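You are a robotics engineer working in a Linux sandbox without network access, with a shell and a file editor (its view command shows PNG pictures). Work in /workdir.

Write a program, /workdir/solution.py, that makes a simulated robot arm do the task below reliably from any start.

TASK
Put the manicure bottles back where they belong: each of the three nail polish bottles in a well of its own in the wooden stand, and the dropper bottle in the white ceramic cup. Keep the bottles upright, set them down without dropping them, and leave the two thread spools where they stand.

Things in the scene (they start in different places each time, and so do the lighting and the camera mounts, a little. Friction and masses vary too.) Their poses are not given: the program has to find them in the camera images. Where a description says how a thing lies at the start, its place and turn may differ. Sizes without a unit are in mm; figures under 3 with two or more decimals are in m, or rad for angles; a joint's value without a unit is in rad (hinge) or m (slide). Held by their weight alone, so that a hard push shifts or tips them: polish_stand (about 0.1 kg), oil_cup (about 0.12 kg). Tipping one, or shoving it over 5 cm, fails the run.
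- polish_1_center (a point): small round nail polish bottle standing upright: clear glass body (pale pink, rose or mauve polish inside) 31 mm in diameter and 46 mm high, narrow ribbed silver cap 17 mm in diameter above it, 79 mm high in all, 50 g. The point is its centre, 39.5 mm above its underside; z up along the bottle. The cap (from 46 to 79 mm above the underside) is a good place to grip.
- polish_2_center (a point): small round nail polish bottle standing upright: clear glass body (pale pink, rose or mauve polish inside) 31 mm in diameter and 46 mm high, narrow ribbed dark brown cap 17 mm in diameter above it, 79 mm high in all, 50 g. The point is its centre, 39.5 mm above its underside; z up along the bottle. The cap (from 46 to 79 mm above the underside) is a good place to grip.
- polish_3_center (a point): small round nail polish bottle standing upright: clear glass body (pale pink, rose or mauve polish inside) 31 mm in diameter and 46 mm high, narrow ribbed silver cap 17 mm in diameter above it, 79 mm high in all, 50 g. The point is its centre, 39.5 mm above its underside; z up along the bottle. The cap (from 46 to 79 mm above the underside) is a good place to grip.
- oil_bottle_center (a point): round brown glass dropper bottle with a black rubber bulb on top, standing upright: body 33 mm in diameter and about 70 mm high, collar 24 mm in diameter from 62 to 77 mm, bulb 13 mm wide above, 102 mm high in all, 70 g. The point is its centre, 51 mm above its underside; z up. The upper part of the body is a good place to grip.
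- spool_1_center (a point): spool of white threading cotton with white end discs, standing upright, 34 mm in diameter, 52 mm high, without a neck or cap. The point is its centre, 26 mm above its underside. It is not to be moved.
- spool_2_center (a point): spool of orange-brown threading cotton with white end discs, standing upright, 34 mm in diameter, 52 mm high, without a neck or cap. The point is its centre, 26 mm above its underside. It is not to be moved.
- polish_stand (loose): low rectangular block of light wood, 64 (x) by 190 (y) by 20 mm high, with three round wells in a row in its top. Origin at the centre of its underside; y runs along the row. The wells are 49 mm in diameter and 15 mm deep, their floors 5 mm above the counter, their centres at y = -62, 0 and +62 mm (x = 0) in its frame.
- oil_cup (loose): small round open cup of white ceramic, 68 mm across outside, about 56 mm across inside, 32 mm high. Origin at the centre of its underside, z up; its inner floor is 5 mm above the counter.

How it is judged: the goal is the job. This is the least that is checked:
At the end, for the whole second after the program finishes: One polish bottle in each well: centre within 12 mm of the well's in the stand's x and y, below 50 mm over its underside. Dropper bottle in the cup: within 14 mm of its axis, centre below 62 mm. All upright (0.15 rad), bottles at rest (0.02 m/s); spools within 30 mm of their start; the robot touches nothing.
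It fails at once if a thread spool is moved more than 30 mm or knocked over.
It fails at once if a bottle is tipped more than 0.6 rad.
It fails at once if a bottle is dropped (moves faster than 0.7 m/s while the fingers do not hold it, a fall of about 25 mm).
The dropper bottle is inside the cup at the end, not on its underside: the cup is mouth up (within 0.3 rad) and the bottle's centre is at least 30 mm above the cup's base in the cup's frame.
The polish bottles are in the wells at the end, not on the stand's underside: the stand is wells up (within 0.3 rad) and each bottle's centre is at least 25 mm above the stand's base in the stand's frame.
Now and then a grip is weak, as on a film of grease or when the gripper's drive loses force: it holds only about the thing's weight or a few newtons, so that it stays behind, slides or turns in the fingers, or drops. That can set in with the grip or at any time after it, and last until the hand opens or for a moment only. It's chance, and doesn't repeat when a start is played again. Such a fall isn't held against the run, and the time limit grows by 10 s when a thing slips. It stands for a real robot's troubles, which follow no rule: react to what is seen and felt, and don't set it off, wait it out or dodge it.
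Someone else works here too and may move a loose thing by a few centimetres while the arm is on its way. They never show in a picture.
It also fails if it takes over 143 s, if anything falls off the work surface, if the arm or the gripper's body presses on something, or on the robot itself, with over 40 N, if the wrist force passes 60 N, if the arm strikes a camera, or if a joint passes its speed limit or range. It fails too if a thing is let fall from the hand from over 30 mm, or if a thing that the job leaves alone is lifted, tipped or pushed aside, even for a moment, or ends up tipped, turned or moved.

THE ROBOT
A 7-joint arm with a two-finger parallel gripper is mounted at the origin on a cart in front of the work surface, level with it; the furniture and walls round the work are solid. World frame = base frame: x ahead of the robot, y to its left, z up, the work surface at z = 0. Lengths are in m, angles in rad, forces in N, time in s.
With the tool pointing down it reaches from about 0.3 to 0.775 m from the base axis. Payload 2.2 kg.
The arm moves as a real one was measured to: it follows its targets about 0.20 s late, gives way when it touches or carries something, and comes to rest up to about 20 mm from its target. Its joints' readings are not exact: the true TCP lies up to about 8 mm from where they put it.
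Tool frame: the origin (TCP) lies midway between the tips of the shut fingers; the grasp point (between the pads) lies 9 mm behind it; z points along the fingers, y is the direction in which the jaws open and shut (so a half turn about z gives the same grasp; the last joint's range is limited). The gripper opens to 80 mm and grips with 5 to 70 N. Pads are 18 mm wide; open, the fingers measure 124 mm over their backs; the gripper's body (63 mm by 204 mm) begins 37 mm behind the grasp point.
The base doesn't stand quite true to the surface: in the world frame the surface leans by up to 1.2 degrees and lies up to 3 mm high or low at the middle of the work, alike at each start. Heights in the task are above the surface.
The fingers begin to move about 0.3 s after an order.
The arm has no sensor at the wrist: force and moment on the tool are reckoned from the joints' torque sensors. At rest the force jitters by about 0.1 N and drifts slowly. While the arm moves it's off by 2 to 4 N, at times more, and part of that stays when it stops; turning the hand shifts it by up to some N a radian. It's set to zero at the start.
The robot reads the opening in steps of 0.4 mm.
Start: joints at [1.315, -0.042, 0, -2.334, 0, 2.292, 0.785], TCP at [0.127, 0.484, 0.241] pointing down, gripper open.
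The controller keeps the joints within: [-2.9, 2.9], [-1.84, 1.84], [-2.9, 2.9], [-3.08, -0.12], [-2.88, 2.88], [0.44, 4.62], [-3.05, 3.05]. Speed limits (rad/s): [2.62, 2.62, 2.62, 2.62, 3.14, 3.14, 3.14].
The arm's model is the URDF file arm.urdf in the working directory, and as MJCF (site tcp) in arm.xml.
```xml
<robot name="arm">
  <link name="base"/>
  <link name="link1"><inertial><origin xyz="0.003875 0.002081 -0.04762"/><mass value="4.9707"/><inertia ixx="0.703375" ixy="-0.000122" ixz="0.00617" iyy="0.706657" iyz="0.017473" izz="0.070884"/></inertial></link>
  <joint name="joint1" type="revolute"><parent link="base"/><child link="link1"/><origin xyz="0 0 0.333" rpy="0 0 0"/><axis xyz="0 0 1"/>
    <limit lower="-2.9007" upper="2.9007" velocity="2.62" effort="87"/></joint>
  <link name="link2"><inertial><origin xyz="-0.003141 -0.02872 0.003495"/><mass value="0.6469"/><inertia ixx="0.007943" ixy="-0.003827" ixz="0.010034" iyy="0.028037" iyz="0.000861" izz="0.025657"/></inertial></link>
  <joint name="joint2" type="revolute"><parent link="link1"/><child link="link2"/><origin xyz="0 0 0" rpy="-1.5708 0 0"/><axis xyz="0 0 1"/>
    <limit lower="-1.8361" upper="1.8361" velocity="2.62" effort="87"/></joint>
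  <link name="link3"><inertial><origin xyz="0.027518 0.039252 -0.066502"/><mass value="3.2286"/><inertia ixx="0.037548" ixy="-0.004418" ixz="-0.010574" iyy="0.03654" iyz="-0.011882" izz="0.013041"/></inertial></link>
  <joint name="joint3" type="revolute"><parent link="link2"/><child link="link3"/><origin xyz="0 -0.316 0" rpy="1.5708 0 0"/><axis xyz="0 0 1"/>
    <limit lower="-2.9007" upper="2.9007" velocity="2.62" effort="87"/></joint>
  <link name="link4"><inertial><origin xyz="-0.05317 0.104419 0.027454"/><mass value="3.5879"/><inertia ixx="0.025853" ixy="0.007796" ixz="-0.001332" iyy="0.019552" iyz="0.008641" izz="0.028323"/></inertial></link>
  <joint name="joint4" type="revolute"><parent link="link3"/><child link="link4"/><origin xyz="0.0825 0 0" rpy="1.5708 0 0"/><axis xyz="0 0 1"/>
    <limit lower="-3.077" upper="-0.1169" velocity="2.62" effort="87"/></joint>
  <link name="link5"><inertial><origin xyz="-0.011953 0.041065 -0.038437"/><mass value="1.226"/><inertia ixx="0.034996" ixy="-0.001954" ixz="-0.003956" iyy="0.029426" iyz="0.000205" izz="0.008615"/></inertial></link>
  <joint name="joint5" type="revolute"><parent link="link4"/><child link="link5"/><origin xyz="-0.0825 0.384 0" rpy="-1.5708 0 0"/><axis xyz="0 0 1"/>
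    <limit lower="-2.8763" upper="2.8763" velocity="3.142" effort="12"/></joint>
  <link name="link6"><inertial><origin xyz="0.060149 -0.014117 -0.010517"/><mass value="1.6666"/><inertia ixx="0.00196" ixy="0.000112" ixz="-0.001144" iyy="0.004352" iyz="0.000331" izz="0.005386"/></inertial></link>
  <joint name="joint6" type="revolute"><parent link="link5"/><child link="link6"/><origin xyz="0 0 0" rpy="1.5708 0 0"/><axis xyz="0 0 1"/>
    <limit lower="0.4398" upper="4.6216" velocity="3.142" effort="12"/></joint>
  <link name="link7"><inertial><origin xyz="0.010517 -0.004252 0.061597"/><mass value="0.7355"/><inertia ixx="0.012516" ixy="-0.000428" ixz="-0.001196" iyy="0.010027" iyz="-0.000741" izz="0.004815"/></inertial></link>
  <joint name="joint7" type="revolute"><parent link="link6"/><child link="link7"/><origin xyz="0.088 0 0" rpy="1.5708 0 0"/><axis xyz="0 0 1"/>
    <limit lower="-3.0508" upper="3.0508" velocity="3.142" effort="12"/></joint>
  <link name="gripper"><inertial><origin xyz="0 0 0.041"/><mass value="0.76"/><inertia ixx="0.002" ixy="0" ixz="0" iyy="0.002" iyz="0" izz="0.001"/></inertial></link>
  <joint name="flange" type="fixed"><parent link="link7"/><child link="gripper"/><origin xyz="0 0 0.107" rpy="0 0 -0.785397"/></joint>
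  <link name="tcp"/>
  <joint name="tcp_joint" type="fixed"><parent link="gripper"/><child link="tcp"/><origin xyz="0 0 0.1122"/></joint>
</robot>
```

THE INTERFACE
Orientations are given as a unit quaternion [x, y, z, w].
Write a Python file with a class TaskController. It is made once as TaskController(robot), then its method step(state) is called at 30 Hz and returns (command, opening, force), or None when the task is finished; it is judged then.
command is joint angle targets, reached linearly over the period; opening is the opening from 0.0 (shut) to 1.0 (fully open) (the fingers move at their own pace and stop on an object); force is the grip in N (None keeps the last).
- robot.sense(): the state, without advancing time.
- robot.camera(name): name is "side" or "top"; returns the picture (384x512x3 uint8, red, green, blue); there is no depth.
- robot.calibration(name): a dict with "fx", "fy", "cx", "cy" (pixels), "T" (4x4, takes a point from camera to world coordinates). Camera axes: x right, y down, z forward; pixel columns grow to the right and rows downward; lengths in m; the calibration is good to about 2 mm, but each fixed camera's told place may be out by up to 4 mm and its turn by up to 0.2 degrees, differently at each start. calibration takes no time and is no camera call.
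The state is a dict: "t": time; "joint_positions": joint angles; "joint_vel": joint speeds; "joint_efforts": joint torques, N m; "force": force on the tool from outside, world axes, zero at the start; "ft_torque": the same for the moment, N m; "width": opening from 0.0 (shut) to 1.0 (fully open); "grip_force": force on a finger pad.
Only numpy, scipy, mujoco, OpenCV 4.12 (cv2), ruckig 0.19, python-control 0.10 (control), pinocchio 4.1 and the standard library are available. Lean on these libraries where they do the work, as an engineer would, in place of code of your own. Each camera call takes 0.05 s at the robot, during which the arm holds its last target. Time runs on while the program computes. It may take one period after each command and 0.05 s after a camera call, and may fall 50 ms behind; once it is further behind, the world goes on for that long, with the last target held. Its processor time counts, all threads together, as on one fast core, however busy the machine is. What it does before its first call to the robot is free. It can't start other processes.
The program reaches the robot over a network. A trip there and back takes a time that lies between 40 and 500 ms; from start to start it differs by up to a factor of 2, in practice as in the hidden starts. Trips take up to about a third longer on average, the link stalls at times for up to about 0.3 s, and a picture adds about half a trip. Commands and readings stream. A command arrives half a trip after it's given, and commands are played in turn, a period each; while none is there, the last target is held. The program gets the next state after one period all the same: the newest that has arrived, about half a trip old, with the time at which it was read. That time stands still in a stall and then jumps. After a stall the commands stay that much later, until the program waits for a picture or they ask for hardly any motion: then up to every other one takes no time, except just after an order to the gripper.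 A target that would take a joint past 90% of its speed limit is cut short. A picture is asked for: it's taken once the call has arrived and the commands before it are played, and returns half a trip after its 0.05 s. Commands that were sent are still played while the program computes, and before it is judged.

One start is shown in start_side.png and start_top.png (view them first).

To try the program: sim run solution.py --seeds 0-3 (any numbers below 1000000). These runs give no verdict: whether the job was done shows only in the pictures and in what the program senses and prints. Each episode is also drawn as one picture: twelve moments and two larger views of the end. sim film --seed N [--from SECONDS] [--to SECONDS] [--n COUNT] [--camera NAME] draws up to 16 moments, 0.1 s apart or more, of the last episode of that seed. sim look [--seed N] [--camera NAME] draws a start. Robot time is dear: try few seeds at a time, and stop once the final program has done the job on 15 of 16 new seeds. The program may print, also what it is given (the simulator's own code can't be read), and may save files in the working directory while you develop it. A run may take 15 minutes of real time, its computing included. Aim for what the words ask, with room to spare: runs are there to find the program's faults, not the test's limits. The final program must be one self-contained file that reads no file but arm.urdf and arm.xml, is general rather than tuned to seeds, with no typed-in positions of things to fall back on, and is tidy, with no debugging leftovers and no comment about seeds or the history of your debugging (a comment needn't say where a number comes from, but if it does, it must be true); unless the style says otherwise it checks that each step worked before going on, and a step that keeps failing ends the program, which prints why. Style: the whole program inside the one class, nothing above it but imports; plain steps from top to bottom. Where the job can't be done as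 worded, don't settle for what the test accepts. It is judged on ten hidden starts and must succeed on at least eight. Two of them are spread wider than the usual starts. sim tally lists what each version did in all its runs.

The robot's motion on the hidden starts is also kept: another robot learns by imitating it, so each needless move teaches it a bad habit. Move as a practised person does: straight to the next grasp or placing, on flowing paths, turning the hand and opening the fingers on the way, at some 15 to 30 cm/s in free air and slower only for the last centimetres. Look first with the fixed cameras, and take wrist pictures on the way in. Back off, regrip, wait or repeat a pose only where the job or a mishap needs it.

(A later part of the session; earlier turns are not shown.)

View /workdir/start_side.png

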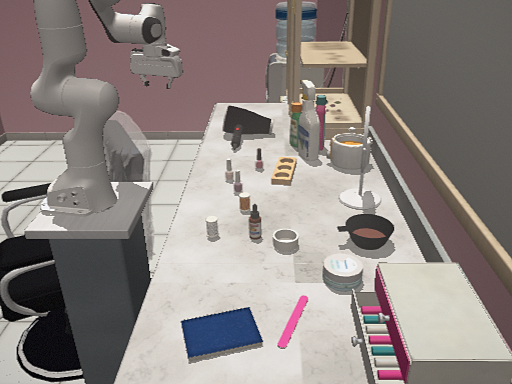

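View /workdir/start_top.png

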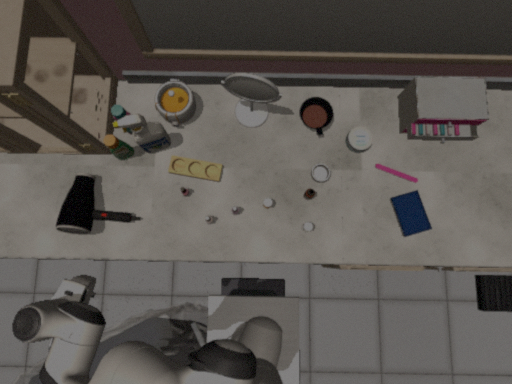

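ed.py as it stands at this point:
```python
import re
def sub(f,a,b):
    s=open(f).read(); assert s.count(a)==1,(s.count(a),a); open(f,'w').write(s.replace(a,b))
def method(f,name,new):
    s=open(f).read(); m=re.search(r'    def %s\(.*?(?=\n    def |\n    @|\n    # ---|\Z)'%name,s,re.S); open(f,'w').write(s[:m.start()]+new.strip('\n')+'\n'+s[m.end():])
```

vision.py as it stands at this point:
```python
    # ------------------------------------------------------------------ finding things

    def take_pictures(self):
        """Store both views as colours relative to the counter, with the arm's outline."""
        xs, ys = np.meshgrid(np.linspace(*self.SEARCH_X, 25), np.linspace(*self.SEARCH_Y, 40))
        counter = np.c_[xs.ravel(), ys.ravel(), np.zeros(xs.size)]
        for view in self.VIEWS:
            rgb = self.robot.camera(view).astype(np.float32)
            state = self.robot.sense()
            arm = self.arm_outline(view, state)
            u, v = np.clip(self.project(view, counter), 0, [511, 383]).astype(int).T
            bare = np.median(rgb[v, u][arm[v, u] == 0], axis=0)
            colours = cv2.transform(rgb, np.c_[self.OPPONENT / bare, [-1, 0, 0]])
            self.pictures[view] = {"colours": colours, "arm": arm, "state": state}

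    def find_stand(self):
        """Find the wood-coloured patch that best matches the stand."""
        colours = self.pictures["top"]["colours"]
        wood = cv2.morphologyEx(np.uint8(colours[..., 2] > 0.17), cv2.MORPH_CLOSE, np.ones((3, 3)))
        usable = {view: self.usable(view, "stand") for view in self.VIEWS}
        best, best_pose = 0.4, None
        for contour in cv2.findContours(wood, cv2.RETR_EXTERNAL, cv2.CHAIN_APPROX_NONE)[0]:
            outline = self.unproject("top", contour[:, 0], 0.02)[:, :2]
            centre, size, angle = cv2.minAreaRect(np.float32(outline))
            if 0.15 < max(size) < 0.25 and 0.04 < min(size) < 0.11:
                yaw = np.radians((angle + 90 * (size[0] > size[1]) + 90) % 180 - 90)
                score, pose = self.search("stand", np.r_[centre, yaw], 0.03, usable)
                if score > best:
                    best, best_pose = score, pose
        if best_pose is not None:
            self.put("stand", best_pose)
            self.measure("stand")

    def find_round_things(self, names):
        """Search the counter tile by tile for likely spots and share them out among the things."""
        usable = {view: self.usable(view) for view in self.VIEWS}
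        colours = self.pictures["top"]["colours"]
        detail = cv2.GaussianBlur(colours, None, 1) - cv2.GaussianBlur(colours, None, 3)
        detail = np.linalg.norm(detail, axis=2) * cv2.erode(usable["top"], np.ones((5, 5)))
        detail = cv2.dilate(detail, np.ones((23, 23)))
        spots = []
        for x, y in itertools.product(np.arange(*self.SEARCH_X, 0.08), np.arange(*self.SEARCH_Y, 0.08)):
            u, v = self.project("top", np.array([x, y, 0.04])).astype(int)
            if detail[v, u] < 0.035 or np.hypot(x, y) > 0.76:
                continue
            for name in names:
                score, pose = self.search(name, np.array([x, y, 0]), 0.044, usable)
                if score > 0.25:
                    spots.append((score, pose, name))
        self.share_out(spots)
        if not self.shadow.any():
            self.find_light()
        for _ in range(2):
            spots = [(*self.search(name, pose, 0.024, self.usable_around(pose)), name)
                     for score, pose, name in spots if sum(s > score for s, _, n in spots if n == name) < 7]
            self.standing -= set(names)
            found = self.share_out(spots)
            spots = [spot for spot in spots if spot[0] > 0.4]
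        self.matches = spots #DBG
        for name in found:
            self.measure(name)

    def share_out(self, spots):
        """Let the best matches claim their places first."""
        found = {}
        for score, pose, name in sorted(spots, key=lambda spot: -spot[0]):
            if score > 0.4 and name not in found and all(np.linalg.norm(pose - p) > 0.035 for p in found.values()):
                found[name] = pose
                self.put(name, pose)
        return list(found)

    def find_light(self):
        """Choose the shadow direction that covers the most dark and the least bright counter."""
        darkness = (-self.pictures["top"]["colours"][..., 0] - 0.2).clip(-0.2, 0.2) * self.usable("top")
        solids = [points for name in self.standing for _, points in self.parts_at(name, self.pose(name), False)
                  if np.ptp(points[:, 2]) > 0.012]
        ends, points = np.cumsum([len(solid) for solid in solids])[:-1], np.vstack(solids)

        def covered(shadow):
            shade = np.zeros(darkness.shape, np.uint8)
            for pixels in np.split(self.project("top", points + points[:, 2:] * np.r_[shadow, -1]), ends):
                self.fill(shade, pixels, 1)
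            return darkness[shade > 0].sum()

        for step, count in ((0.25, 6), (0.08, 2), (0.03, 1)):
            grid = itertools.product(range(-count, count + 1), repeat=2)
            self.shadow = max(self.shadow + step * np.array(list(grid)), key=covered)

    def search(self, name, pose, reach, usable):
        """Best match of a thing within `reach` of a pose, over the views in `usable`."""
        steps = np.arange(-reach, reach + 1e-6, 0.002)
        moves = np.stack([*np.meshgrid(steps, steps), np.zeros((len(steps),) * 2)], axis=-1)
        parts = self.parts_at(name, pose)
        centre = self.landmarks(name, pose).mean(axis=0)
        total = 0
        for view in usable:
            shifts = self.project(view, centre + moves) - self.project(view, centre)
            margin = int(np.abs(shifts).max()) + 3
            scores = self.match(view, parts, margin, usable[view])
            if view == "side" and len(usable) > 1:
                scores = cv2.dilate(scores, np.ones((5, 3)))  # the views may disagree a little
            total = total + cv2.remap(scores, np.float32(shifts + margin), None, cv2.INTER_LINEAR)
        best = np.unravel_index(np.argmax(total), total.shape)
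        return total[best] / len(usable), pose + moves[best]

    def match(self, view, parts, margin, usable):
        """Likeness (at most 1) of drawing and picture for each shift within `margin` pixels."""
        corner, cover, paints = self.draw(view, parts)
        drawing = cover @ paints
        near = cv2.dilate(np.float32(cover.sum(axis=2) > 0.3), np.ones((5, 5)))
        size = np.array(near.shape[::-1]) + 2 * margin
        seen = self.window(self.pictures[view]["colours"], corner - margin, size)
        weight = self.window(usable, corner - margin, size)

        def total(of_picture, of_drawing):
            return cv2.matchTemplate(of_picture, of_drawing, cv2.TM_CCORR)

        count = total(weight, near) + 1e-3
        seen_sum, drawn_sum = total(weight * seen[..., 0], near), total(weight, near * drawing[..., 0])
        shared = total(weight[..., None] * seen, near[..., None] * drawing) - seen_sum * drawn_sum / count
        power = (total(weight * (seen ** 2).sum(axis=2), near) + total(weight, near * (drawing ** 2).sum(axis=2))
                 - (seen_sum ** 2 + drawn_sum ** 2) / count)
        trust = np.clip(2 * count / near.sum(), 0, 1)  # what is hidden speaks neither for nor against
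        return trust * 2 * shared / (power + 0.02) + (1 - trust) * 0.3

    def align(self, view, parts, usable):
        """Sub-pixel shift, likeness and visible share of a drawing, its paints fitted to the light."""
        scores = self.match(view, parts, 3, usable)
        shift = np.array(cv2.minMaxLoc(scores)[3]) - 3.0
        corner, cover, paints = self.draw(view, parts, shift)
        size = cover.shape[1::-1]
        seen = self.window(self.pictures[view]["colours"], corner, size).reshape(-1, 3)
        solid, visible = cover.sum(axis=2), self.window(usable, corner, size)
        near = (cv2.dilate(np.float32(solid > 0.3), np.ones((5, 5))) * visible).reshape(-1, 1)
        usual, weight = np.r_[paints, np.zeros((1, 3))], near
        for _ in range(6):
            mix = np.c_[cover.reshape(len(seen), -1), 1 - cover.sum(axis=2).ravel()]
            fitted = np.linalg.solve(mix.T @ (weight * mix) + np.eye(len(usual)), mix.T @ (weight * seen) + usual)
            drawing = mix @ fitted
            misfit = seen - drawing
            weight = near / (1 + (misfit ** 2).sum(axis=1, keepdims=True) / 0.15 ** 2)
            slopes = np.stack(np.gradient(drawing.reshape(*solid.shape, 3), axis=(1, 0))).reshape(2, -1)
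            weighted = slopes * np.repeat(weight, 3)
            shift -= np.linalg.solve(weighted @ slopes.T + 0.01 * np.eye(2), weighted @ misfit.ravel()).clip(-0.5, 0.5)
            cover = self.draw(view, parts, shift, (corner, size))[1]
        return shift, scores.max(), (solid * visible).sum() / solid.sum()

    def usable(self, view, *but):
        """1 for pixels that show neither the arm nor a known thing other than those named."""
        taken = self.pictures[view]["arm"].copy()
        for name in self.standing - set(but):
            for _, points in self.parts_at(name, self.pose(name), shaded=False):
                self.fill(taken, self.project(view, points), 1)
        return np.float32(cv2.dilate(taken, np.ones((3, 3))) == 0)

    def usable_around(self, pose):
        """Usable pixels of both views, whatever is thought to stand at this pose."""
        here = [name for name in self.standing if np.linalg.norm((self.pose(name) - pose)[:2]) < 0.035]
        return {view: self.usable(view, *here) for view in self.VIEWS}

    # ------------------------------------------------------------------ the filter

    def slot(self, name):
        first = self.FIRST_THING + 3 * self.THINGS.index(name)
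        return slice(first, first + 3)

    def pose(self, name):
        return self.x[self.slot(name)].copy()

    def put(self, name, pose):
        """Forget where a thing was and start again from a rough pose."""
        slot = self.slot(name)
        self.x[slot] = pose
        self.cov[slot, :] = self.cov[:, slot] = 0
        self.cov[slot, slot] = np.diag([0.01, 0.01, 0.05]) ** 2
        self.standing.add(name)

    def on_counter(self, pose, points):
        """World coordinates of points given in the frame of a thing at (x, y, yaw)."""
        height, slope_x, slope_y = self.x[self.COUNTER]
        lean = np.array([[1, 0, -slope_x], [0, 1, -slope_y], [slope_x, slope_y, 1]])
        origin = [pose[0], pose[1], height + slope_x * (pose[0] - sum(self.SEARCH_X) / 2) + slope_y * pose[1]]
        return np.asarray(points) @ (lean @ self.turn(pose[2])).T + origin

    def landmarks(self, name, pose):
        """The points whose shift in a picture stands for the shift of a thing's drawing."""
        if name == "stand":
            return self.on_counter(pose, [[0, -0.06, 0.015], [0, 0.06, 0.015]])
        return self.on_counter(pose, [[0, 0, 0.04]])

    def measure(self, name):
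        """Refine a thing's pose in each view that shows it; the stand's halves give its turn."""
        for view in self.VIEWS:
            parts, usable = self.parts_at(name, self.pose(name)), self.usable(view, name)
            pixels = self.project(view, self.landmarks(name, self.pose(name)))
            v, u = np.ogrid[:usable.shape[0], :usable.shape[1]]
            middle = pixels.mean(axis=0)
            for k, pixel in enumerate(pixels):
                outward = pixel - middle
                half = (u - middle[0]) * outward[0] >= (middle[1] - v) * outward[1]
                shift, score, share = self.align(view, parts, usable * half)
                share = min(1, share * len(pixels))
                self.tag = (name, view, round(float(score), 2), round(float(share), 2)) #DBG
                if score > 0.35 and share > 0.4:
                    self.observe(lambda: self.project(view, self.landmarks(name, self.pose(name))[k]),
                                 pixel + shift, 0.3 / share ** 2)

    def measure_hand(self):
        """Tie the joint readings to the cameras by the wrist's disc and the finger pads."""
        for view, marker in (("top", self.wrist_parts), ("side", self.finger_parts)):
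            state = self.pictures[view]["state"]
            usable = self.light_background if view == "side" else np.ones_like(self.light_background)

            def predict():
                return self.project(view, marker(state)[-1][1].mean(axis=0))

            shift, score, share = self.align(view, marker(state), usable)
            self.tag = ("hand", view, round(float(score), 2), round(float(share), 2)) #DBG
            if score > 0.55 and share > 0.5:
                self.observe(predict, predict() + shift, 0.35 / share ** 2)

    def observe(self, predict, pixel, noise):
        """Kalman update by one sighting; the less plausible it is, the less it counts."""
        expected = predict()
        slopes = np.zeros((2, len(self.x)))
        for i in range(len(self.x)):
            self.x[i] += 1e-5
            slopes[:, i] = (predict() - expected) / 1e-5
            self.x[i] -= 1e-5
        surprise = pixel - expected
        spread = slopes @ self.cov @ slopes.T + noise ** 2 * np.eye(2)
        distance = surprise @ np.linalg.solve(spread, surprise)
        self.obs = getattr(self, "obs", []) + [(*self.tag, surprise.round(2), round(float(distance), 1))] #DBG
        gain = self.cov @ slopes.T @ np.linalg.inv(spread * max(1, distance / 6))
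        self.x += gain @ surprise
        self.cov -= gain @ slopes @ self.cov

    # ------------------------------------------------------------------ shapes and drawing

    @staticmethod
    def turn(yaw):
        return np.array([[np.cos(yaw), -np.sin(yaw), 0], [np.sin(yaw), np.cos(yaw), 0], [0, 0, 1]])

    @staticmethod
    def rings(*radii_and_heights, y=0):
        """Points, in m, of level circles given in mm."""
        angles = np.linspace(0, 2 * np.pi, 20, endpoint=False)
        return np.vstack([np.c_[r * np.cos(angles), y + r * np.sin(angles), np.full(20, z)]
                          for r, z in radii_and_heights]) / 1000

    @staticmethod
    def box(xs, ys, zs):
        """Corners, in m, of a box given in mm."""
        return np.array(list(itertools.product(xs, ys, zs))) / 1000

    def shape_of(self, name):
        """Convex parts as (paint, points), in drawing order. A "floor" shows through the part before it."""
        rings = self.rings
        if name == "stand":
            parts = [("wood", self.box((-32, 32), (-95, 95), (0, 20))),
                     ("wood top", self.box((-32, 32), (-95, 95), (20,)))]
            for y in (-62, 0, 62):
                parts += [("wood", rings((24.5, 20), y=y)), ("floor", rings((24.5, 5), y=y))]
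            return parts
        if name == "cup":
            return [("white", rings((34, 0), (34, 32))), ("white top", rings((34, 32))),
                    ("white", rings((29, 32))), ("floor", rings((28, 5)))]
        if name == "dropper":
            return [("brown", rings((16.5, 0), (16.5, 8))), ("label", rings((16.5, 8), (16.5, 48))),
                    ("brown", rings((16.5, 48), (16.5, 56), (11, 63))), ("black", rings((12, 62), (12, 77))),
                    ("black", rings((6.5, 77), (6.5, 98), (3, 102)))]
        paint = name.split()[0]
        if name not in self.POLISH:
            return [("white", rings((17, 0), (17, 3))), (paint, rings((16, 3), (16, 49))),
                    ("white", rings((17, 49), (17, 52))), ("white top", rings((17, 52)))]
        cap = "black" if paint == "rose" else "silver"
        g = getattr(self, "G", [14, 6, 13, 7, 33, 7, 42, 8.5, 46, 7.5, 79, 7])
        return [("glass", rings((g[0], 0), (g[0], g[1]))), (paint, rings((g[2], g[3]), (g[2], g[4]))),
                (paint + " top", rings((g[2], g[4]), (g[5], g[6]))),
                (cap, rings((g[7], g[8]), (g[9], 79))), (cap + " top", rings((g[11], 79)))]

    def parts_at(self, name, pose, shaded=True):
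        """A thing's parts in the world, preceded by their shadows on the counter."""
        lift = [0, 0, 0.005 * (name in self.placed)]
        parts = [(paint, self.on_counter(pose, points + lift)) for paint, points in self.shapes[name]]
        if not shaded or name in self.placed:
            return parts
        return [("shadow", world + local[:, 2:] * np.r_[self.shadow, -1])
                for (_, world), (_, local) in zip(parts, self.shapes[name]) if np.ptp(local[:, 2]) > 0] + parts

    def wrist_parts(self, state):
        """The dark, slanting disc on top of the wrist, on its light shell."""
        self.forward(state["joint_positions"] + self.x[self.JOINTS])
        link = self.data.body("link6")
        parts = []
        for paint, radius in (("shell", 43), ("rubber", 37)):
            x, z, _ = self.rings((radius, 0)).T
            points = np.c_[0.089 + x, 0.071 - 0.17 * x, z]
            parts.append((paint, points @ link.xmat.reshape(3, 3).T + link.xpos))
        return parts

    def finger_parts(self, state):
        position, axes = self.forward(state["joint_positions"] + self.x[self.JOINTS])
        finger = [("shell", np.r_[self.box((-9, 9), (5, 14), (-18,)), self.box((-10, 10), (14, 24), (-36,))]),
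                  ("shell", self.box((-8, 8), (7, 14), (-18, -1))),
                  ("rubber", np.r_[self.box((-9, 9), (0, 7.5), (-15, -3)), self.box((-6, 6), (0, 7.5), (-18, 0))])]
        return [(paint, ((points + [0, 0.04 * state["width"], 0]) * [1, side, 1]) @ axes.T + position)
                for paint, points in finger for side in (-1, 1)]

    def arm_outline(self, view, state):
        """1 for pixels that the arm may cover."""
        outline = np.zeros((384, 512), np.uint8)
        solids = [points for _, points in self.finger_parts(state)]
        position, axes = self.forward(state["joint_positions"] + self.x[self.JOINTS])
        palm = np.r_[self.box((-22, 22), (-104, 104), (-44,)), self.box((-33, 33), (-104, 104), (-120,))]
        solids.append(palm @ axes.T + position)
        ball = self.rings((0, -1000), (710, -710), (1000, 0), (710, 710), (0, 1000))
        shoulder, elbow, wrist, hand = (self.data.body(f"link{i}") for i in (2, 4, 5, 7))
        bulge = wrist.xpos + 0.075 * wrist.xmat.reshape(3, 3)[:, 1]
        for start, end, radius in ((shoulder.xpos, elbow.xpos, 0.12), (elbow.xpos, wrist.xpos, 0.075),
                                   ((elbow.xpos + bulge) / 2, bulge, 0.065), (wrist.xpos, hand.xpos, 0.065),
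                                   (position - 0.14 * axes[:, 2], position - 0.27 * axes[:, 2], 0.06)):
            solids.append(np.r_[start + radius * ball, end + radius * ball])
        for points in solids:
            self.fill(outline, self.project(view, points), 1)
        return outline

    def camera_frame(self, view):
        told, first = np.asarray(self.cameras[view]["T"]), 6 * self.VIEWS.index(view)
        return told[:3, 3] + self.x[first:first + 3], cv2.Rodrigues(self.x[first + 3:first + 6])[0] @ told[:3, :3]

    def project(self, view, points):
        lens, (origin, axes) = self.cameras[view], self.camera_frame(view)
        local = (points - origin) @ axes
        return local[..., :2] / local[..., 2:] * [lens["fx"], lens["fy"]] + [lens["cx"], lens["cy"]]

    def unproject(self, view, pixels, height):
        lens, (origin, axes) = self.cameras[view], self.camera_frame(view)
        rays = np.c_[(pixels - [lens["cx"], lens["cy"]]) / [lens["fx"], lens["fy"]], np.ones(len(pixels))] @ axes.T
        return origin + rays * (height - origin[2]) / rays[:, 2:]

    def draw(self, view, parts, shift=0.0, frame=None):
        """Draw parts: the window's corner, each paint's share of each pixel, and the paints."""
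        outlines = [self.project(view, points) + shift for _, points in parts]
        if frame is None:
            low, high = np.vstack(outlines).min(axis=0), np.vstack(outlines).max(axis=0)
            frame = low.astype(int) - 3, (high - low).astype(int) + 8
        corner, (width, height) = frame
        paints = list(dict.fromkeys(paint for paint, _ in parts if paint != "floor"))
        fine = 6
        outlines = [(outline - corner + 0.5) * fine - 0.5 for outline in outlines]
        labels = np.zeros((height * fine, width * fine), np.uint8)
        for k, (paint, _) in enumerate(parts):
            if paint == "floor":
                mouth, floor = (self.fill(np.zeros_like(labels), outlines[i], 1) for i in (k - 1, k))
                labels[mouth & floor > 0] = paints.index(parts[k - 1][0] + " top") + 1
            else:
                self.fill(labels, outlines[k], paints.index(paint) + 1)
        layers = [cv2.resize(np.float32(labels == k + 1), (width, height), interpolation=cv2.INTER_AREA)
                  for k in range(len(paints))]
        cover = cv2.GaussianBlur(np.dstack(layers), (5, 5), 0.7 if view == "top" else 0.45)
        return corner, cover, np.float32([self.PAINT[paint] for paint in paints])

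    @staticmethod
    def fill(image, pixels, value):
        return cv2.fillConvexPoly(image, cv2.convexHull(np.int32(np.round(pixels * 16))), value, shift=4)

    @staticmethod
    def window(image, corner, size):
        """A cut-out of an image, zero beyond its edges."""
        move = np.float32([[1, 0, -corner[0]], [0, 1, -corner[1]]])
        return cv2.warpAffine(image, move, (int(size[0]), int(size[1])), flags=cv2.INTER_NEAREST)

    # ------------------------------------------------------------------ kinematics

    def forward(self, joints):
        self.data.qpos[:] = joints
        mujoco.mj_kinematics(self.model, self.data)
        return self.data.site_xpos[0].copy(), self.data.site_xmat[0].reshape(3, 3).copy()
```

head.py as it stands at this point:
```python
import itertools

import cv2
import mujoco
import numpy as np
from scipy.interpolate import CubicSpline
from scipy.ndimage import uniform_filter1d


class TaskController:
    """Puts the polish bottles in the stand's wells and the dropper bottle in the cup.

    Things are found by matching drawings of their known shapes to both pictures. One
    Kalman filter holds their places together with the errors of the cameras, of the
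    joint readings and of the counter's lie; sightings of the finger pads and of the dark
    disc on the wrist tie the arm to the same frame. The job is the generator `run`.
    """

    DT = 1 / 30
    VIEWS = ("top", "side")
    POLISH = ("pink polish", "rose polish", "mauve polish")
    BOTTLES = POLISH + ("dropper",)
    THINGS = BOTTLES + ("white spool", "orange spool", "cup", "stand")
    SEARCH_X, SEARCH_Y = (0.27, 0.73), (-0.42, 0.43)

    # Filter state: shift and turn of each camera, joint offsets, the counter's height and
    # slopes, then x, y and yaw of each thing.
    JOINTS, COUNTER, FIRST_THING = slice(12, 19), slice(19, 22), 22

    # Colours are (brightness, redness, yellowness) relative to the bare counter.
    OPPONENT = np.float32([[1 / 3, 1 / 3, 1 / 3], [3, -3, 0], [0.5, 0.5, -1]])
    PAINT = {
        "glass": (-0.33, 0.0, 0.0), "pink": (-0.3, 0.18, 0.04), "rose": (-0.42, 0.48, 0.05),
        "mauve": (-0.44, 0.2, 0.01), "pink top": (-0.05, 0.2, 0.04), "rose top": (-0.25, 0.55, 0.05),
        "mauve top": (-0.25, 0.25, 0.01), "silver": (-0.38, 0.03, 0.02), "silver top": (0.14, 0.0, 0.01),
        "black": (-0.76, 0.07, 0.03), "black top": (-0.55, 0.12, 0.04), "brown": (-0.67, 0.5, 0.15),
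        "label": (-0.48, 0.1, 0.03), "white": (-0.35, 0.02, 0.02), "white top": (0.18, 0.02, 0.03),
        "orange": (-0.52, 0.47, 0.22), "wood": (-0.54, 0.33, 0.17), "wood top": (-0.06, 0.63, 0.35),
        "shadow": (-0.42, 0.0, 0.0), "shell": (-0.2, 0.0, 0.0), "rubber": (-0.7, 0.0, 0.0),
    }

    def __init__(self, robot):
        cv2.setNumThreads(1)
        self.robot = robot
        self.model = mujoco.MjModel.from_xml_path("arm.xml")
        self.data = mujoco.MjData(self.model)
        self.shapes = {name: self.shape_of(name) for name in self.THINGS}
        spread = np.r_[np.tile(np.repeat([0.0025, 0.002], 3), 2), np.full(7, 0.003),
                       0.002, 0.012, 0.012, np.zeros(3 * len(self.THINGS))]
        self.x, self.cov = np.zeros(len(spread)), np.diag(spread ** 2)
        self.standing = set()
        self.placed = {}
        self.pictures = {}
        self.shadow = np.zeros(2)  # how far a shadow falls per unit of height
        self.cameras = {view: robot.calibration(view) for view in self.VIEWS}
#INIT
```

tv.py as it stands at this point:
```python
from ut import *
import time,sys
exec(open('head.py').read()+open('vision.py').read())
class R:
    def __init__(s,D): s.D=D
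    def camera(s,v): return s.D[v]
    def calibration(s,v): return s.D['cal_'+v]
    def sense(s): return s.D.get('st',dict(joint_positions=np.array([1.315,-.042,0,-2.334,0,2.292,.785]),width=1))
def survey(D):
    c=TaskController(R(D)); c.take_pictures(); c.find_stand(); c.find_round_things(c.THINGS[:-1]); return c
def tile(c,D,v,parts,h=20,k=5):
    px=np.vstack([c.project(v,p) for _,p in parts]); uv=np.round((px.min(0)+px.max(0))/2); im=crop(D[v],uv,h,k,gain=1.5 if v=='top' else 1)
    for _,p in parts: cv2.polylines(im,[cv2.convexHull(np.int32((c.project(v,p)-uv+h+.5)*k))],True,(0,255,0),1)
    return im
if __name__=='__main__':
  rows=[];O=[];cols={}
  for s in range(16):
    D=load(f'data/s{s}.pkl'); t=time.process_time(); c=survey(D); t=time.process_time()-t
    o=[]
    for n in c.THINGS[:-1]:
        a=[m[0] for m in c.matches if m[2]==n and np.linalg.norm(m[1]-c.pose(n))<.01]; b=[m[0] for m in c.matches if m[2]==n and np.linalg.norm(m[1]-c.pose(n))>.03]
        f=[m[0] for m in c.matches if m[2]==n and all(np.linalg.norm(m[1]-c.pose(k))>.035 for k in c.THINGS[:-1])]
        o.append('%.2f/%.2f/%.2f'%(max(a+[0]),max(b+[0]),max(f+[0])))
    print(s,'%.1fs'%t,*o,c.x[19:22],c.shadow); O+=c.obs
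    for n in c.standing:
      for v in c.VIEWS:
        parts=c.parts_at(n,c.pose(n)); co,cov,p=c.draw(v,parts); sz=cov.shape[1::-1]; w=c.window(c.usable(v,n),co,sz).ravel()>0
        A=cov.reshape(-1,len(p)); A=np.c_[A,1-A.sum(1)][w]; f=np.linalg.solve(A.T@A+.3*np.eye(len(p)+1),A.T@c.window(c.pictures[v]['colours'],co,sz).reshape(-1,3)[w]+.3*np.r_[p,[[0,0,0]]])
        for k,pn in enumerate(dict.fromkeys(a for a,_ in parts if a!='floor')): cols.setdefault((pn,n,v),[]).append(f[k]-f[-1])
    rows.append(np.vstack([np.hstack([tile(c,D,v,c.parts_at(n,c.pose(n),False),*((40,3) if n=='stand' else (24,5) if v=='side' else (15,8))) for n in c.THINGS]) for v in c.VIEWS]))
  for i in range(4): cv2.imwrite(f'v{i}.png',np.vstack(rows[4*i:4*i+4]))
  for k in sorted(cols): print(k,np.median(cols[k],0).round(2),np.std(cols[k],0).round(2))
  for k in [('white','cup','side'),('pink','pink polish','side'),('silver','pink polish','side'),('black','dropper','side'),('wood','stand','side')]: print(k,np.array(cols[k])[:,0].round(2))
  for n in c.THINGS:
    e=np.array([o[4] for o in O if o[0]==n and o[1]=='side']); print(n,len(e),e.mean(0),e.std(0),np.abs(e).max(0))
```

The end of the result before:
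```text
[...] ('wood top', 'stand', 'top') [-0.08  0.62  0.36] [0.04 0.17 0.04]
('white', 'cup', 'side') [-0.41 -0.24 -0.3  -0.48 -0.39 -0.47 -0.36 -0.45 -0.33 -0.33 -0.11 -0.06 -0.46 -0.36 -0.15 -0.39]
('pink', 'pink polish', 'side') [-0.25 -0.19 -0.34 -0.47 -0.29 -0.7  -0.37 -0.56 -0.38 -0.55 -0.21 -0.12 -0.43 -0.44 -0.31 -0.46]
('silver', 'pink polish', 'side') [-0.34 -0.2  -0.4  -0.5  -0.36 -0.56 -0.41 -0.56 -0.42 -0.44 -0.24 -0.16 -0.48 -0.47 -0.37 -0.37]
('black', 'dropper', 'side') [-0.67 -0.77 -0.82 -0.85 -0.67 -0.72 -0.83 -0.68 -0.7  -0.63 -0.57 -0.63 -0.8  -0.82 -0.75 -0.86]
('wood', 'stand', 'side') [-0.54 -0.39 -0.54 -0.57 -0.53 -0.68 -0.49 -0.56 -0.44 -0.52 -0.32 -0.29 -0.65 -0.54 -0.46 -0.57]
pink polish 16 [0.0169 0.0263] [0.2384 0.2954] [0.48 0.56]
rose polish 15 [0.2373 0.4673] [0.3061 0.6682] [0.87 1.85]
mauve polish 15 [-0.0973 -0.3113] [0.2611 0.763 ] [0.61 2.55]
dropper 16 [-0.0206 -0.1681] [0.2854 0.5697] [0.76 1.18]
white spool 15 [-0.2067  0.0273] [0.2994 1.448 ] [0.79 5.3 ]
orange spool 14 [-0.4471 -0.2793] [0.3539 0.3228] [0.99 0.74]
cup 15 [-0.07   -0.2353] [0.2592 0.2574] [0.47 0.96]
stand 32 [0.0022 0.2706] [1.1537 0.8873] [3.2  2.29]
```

```bash
cd /workdir; python - <<'E'
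from ed import *
f='vision.py'
method(f,'share_out','''
    def share_out(self, spots):
        """Give each thing a place of its own so that the matches add up best."""
        places, choices = [], {}
        for score, pose, name in sorted(spots, key=lambda spot: -spot[0]):
            near = [k for k, place in enumerate(places) if np.linalg.norm(pose - place) < 0.035]
            if not near:
                near = [len(places)]
                places.append(pose)
            choices.setdefault((self.THINGS.index(name), near[0]), (score, pose))
        worth = np.zeros((len(self.THINGS), len(places)))
        for pair, (score, _) in choices.items():
            worth[pair] = max(0, score - 0.42)
        found = sorted((pair for pair in zip(*linear_sum_assignment(-worth)) if worth[pair]), key=lambda p: -worth[p])
        for pair in found:
            self.put(self.THINGS[pair[0]], choices[pair][1])
        return [self.THINGS[thing] for thing, _ in found]
''')
sub(f,'''key=covered)
''','''key=covered)

        views = [(self.parts_at(name, self.pose(name)), self.usable("side", name)) for name in self.standing]
        likeness = {}
        for self.wall_light in np.arange(-0.12, 0.3, 0.08):
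            likeness[self.wall_light] = sum(self.match("side", parts, 3, usable).max() for parts, usable in views)
        self.wall_light = max(likeness, key=likeness.get)
''')
sub(f,'"""Choose the shadow direction that covers the most dark and the least bright counter."""','"""Find the direction of the shadows and how brightly upright faces are lit."""')
sub(f,'''        return corner, cover, np.float32([self.PAINT[paint] for paint in paints])''','''        colours = np.float32([self.PAINT[paint] for paint in paints])
        colours[[not paint.endswith(("top", "shadow")) for paint in paints], 0] += self.wall_light
        return corner, cover, colours''')
sub('head.py','unit of height\n','unit of height\n        self.wall_light = 0.0\n')
sub('head.py','filter1d\n','filter1d\nfrom scipy.optimize import linear_sum_assignment\n')
s=open('head.py').read(); a=s.index('    PAINT'); b=s.index('    def __init__')
open('head.py','w').write(s[:a]+'''    PAINT = {
        "glass": (-0.38, 0.0, 0.0), "pink": (-0.36, 0.2, 0.05), "rose": (-0.52, 0.48, 0.05),
        "mauve": (-0.55, 0.22, 0.01), "pink top": (-0.1, 0.17, 0.04), "rose top": (-0.3, 0.5, 0.05),
        "mauve top": (-0.28, 0.23, 0.01), "silver": (-0.44, 0.04, 0.02), "silver top": (0.16, 0.02, 0.01),
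        "black": (-0.78, 0.07, 0.03), "black top": (-0.42, 0.09, 0.04), "brown": (-0.68, 0.5, 0.15),
        "label": (-0.48, 0.1, 0.03), "white": (-0.36, 0.03, 0.02), "white top": (0.16, 0.02, 0.03),
        "orange": (-0.54, 0.47, 0.22), "wood": (-0.55, 0.33, 0.17), "wood top": (-0.07, 0.63, 0.35),
        "shadow": (-0.42, 0.0, 0.0), "shell": (-0.25, 0.0, 0.0), "rubber": (-0.75, 0.0, 0.0),
        "shell top": (0.0, 0.0, 0.0), "rubber top": (-0.55, 0.0, 0.0),
    }

'''+s[b:])
sub(f,'(("shell", 43), ("rubber", 37))','(("shell top", 43), ("rubber top", 37))')
sub('tv.py',"c.shadow);","c.shadow,round(c.wall_light,2));")
E
cat > geo.py <<'E'
from tv import *
from scipy.optimize import least_squares
cs=[survey(load(f'data/s{s}.pkl')) for s in range(16)]
items=[]
for c in cs:
  for n in c.POLISH:
    for v in c.VIEWS:
      p=c.parts_at(n,c.pose(n)); co,cov,_=c.draw(v,p); sz=cov.shape[1::-1]
      items.append((c,n,v,co,sz,c.window(c.usable(v,n),co,sz).ravel()>0,c.window(c.pictures[v]['colours'],co,sz).reshape(-1,3)))
g0=np.array([14, 6, 13, 7, 33, 7, 42, 8.5, 46, 7.5, 79, 7])
def res(g):
    o=[]
    for c,n,v,co,sz,w,seen in items:
        c.G=g; c.shapes[n]=c.shape_of(n); _,cov,p=c.draw(v,c.parts_at(n,c.pose(n)),0.,(co,sz)); A=cov.reshape(-1,len(p)); A=np.c_[A,1-A.sum(1)][w]
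        f=np.linalg.solve(A.T@A+np.eye(len(p)+1),A.T@seen[w]+np.r_[p,[[0,0,0]]]); o.append((A@f-seen[w]).ravel())
    return np.concatenate(o+[(g-g0)*.05])
jac=lambda g:np.array([(res(g+e*.5)-res(g-e*.5)) for e in np.eye(12)]).T
r=least_squares(res,g0,jac,loss='soft_l1',f_scale=.08,max_nfev=12); print(r.x,(res(g0)**2).sum(),(r.fun**2).sum())
E
export OMP_NUM_THREADS=1; python geo.py & python tv.py | grep -v "^("; wait
```

View /workdir/v1.png

```text
0 3.4s 0.74/0.85/0.00 0.89/0.74/0.00 0.90/0.73/0.00 0.81/0.59/0.00 0.89/0.69/0.00 0.87/0.69/0.00 0.89/0.49/0.00 [-0.0001 -0.0093 -0.0075] [ 0.03 -0.16] -0.12
1 3.2s 0.83/0.73/0.00 0.89/0.62/0.00 0.78/0.77/0.00 0.82/0.61/0.00 0.82/0.65/0.46 0.89/0.51/0.00 0.81/0.44/0.00 [-0.0011 -0.0034 -0.0109] [-0.11  0.13] 0.04
2 3.5s 0.84/0.84/0.00 0.89/0.78/0.00 0.91/0.81/0.00 0.86/0.61/0.00 0.84/0.66/0.00 0.79/0.61/0.00 0.75/0.46/0.00 [ 0.0005 -0.0037 -0.0091] [ 0.   -0.47] -0.04
3 3.4s 0.90/0.88/0.42 0.91/0.77/0.00 0.94/0.89/0.00 0.92/0.58/0.00 0.87/0.62/0.50 0.84/0.70/0.00 0.85/0.52/0.00 [-0.0006  0.0024 -0.0124] [-0.03 -0.08] -0.12
4 3.4s 0.81/0.84/0.00 0.91/0.78/0.00 0.92/0.83/0.00 0.91/0.53/0.00 0.80/0.70/0.51 0.90/0.55/0.00 0.85/0.43/0.00 [-0.0007 -0.0073 -0.0043] [-0.08 -0.08] -0.04
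5 3.7s 0.87/0.83/0.00 0.90/0.77/0.00 0.91/0.87/0.00 0.86/0.65/0.00 0.00/0.59/0.00 0.80/0.53/0.00 0.74/0.00/0.00 [-0.0002 -0.0017 -0.0059] [-0.03 -0.08] -0.12
6 3.7s 0.87/0.84/0.00 0.91/0.75/0.00 0.90/0.85/0.00 0.86/0.61/0.00 0.82/0.65/0.55 0.89/0.58/0.00 0.85/0.00/0.00 [-0.0001 -0.0006 -0.0116] [-0.11 -0.03] -0.04
7 3.6s 0.88/0.85/0.00 0.92/0.77/0.00 0.93/0.79/0.00 0.91/0.63/0.00 0.91/0.76/0.00 0.87/0.67/0.00 0.88/0.00/0.00 [-0.0004 -0.0029 -0.0107] [-0.08 -0.03] -0.12
8 3.8s 0.83/0.82/0.00 0.91/0.70/0.00 0.90/0.84/0.00 0.89/0.62/0.00 0.66/0.60/0.00 0.82/0.52/0.00 0.59/0.41/0.00 [-0.0008  0.0004 -0.0107] [-0.08 -0.03] -0.04
9 4.0s 0.92/0.85/0.00 0.91/0.79/0.00 0.92/0.90/0.00 0.89/0.62/0.00 0.87/0.73/0.52 0.91/0.62/0.00 0.85/0.00/0.00 [ 0.     -0.007  -0.0087] [-0.19 -0.03] -0.04
10 3.8s 0.84/0.79/0.00 0.92/0.65/0.00 0.89/0.79/0.00 0.85/0.60/0.00 0.59/0.61/0.00 0.91/0.60/0.00 0.66/0.00/0.00 [ 0.0002 -0.0088 -0.0104] [0.08 0.08] 0.12
11 4.6s 0.83/0.78/0.00 0.85/0.75/0.00 0.85/0.76/0.00 0.82/0.58/0.00 0.82/0.61/0.50 0.89/0.64/0.00 0.45/0.42/0.42 [ 0.0002 -0.0073 -0.0085] [-0.53 -0.53] 0.12
12 3.8s 0.89/0.85/0.00 0.77/0.75/0.00 0.90/0.87/0.00 0.90/0.58/0.00 0.78/0.67/0.49 0.82/0.58/0.00 0.83/0.40/0.00 [-0.0006  0.0014 -0.0056] [-0.08 -0.08] -0.12
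13 3.7s 0.90/0.84/0.00 0.85/0.70/0.00 0.92/0.87/0.00 0.88/0.58/0.00 0.81/0.65/0.00 0.87/0.60/0.00 0.86/0.41/0.00 [ 0.0002 -0.008  -0.0111] [-0.08  0.  ] -0.04
14 4.0s 0.85/0.83/0.00 0.88/0.74/0.00 0.89/0.78/0.00 0.88/0.59/0.00 0.74/0.60/0.00 0.87/0.52/0.00 0.74/0.00/0.00 [-0.0011 -0.0034 -0.0052] [0.19 0.16] -0.04
15 3.8s 0.89/0.79/0.00 0.93/0.72/0.00 0.82/0.88/0.00 0.89/0.60/0.00 0.79/0.65/0.55 0.76/0.62/0.00 0.87/0.00/0.00 [-0.0007 -0.007  -0.0057] [0.   0.16] -0.12
pink polish 16 [-0.0425 -0.1506] [0.2868 0.6805] [0.54 2.6 ]
rose polish 16 [0.1319 0.3912] [0.3798 0.8906] [0.8  1.75]
mauve polish 15 [-0.1327  0.0307] [0.3223 0.6125] [1.05 1.59]
dropper 16 [-0.0238 -0.2694] [0.2444 0.4277] [0.73 1.1 ]
white spool 15 [-0.1987  0.078 ] [0.2896 1.419 ] [0.74 5.26]
orange spool 14 [-0.3121 -0.2379] [0.3088 0.2633] [0.89 0.71]
cup 15 [-0.08  -0.238] [0.2805 0.2887] [0.65 0.96]
stand 32 [0.0022 0.2709] [1.1549 0.8884] [3.2  2.29]
[14.1139 15.071  11.8111  8.7171 31.8489  7.0731 37.9832  7.8506 39.0559  6.6786 79.      6.4834] 448.78268911848 335.7957271420461
```

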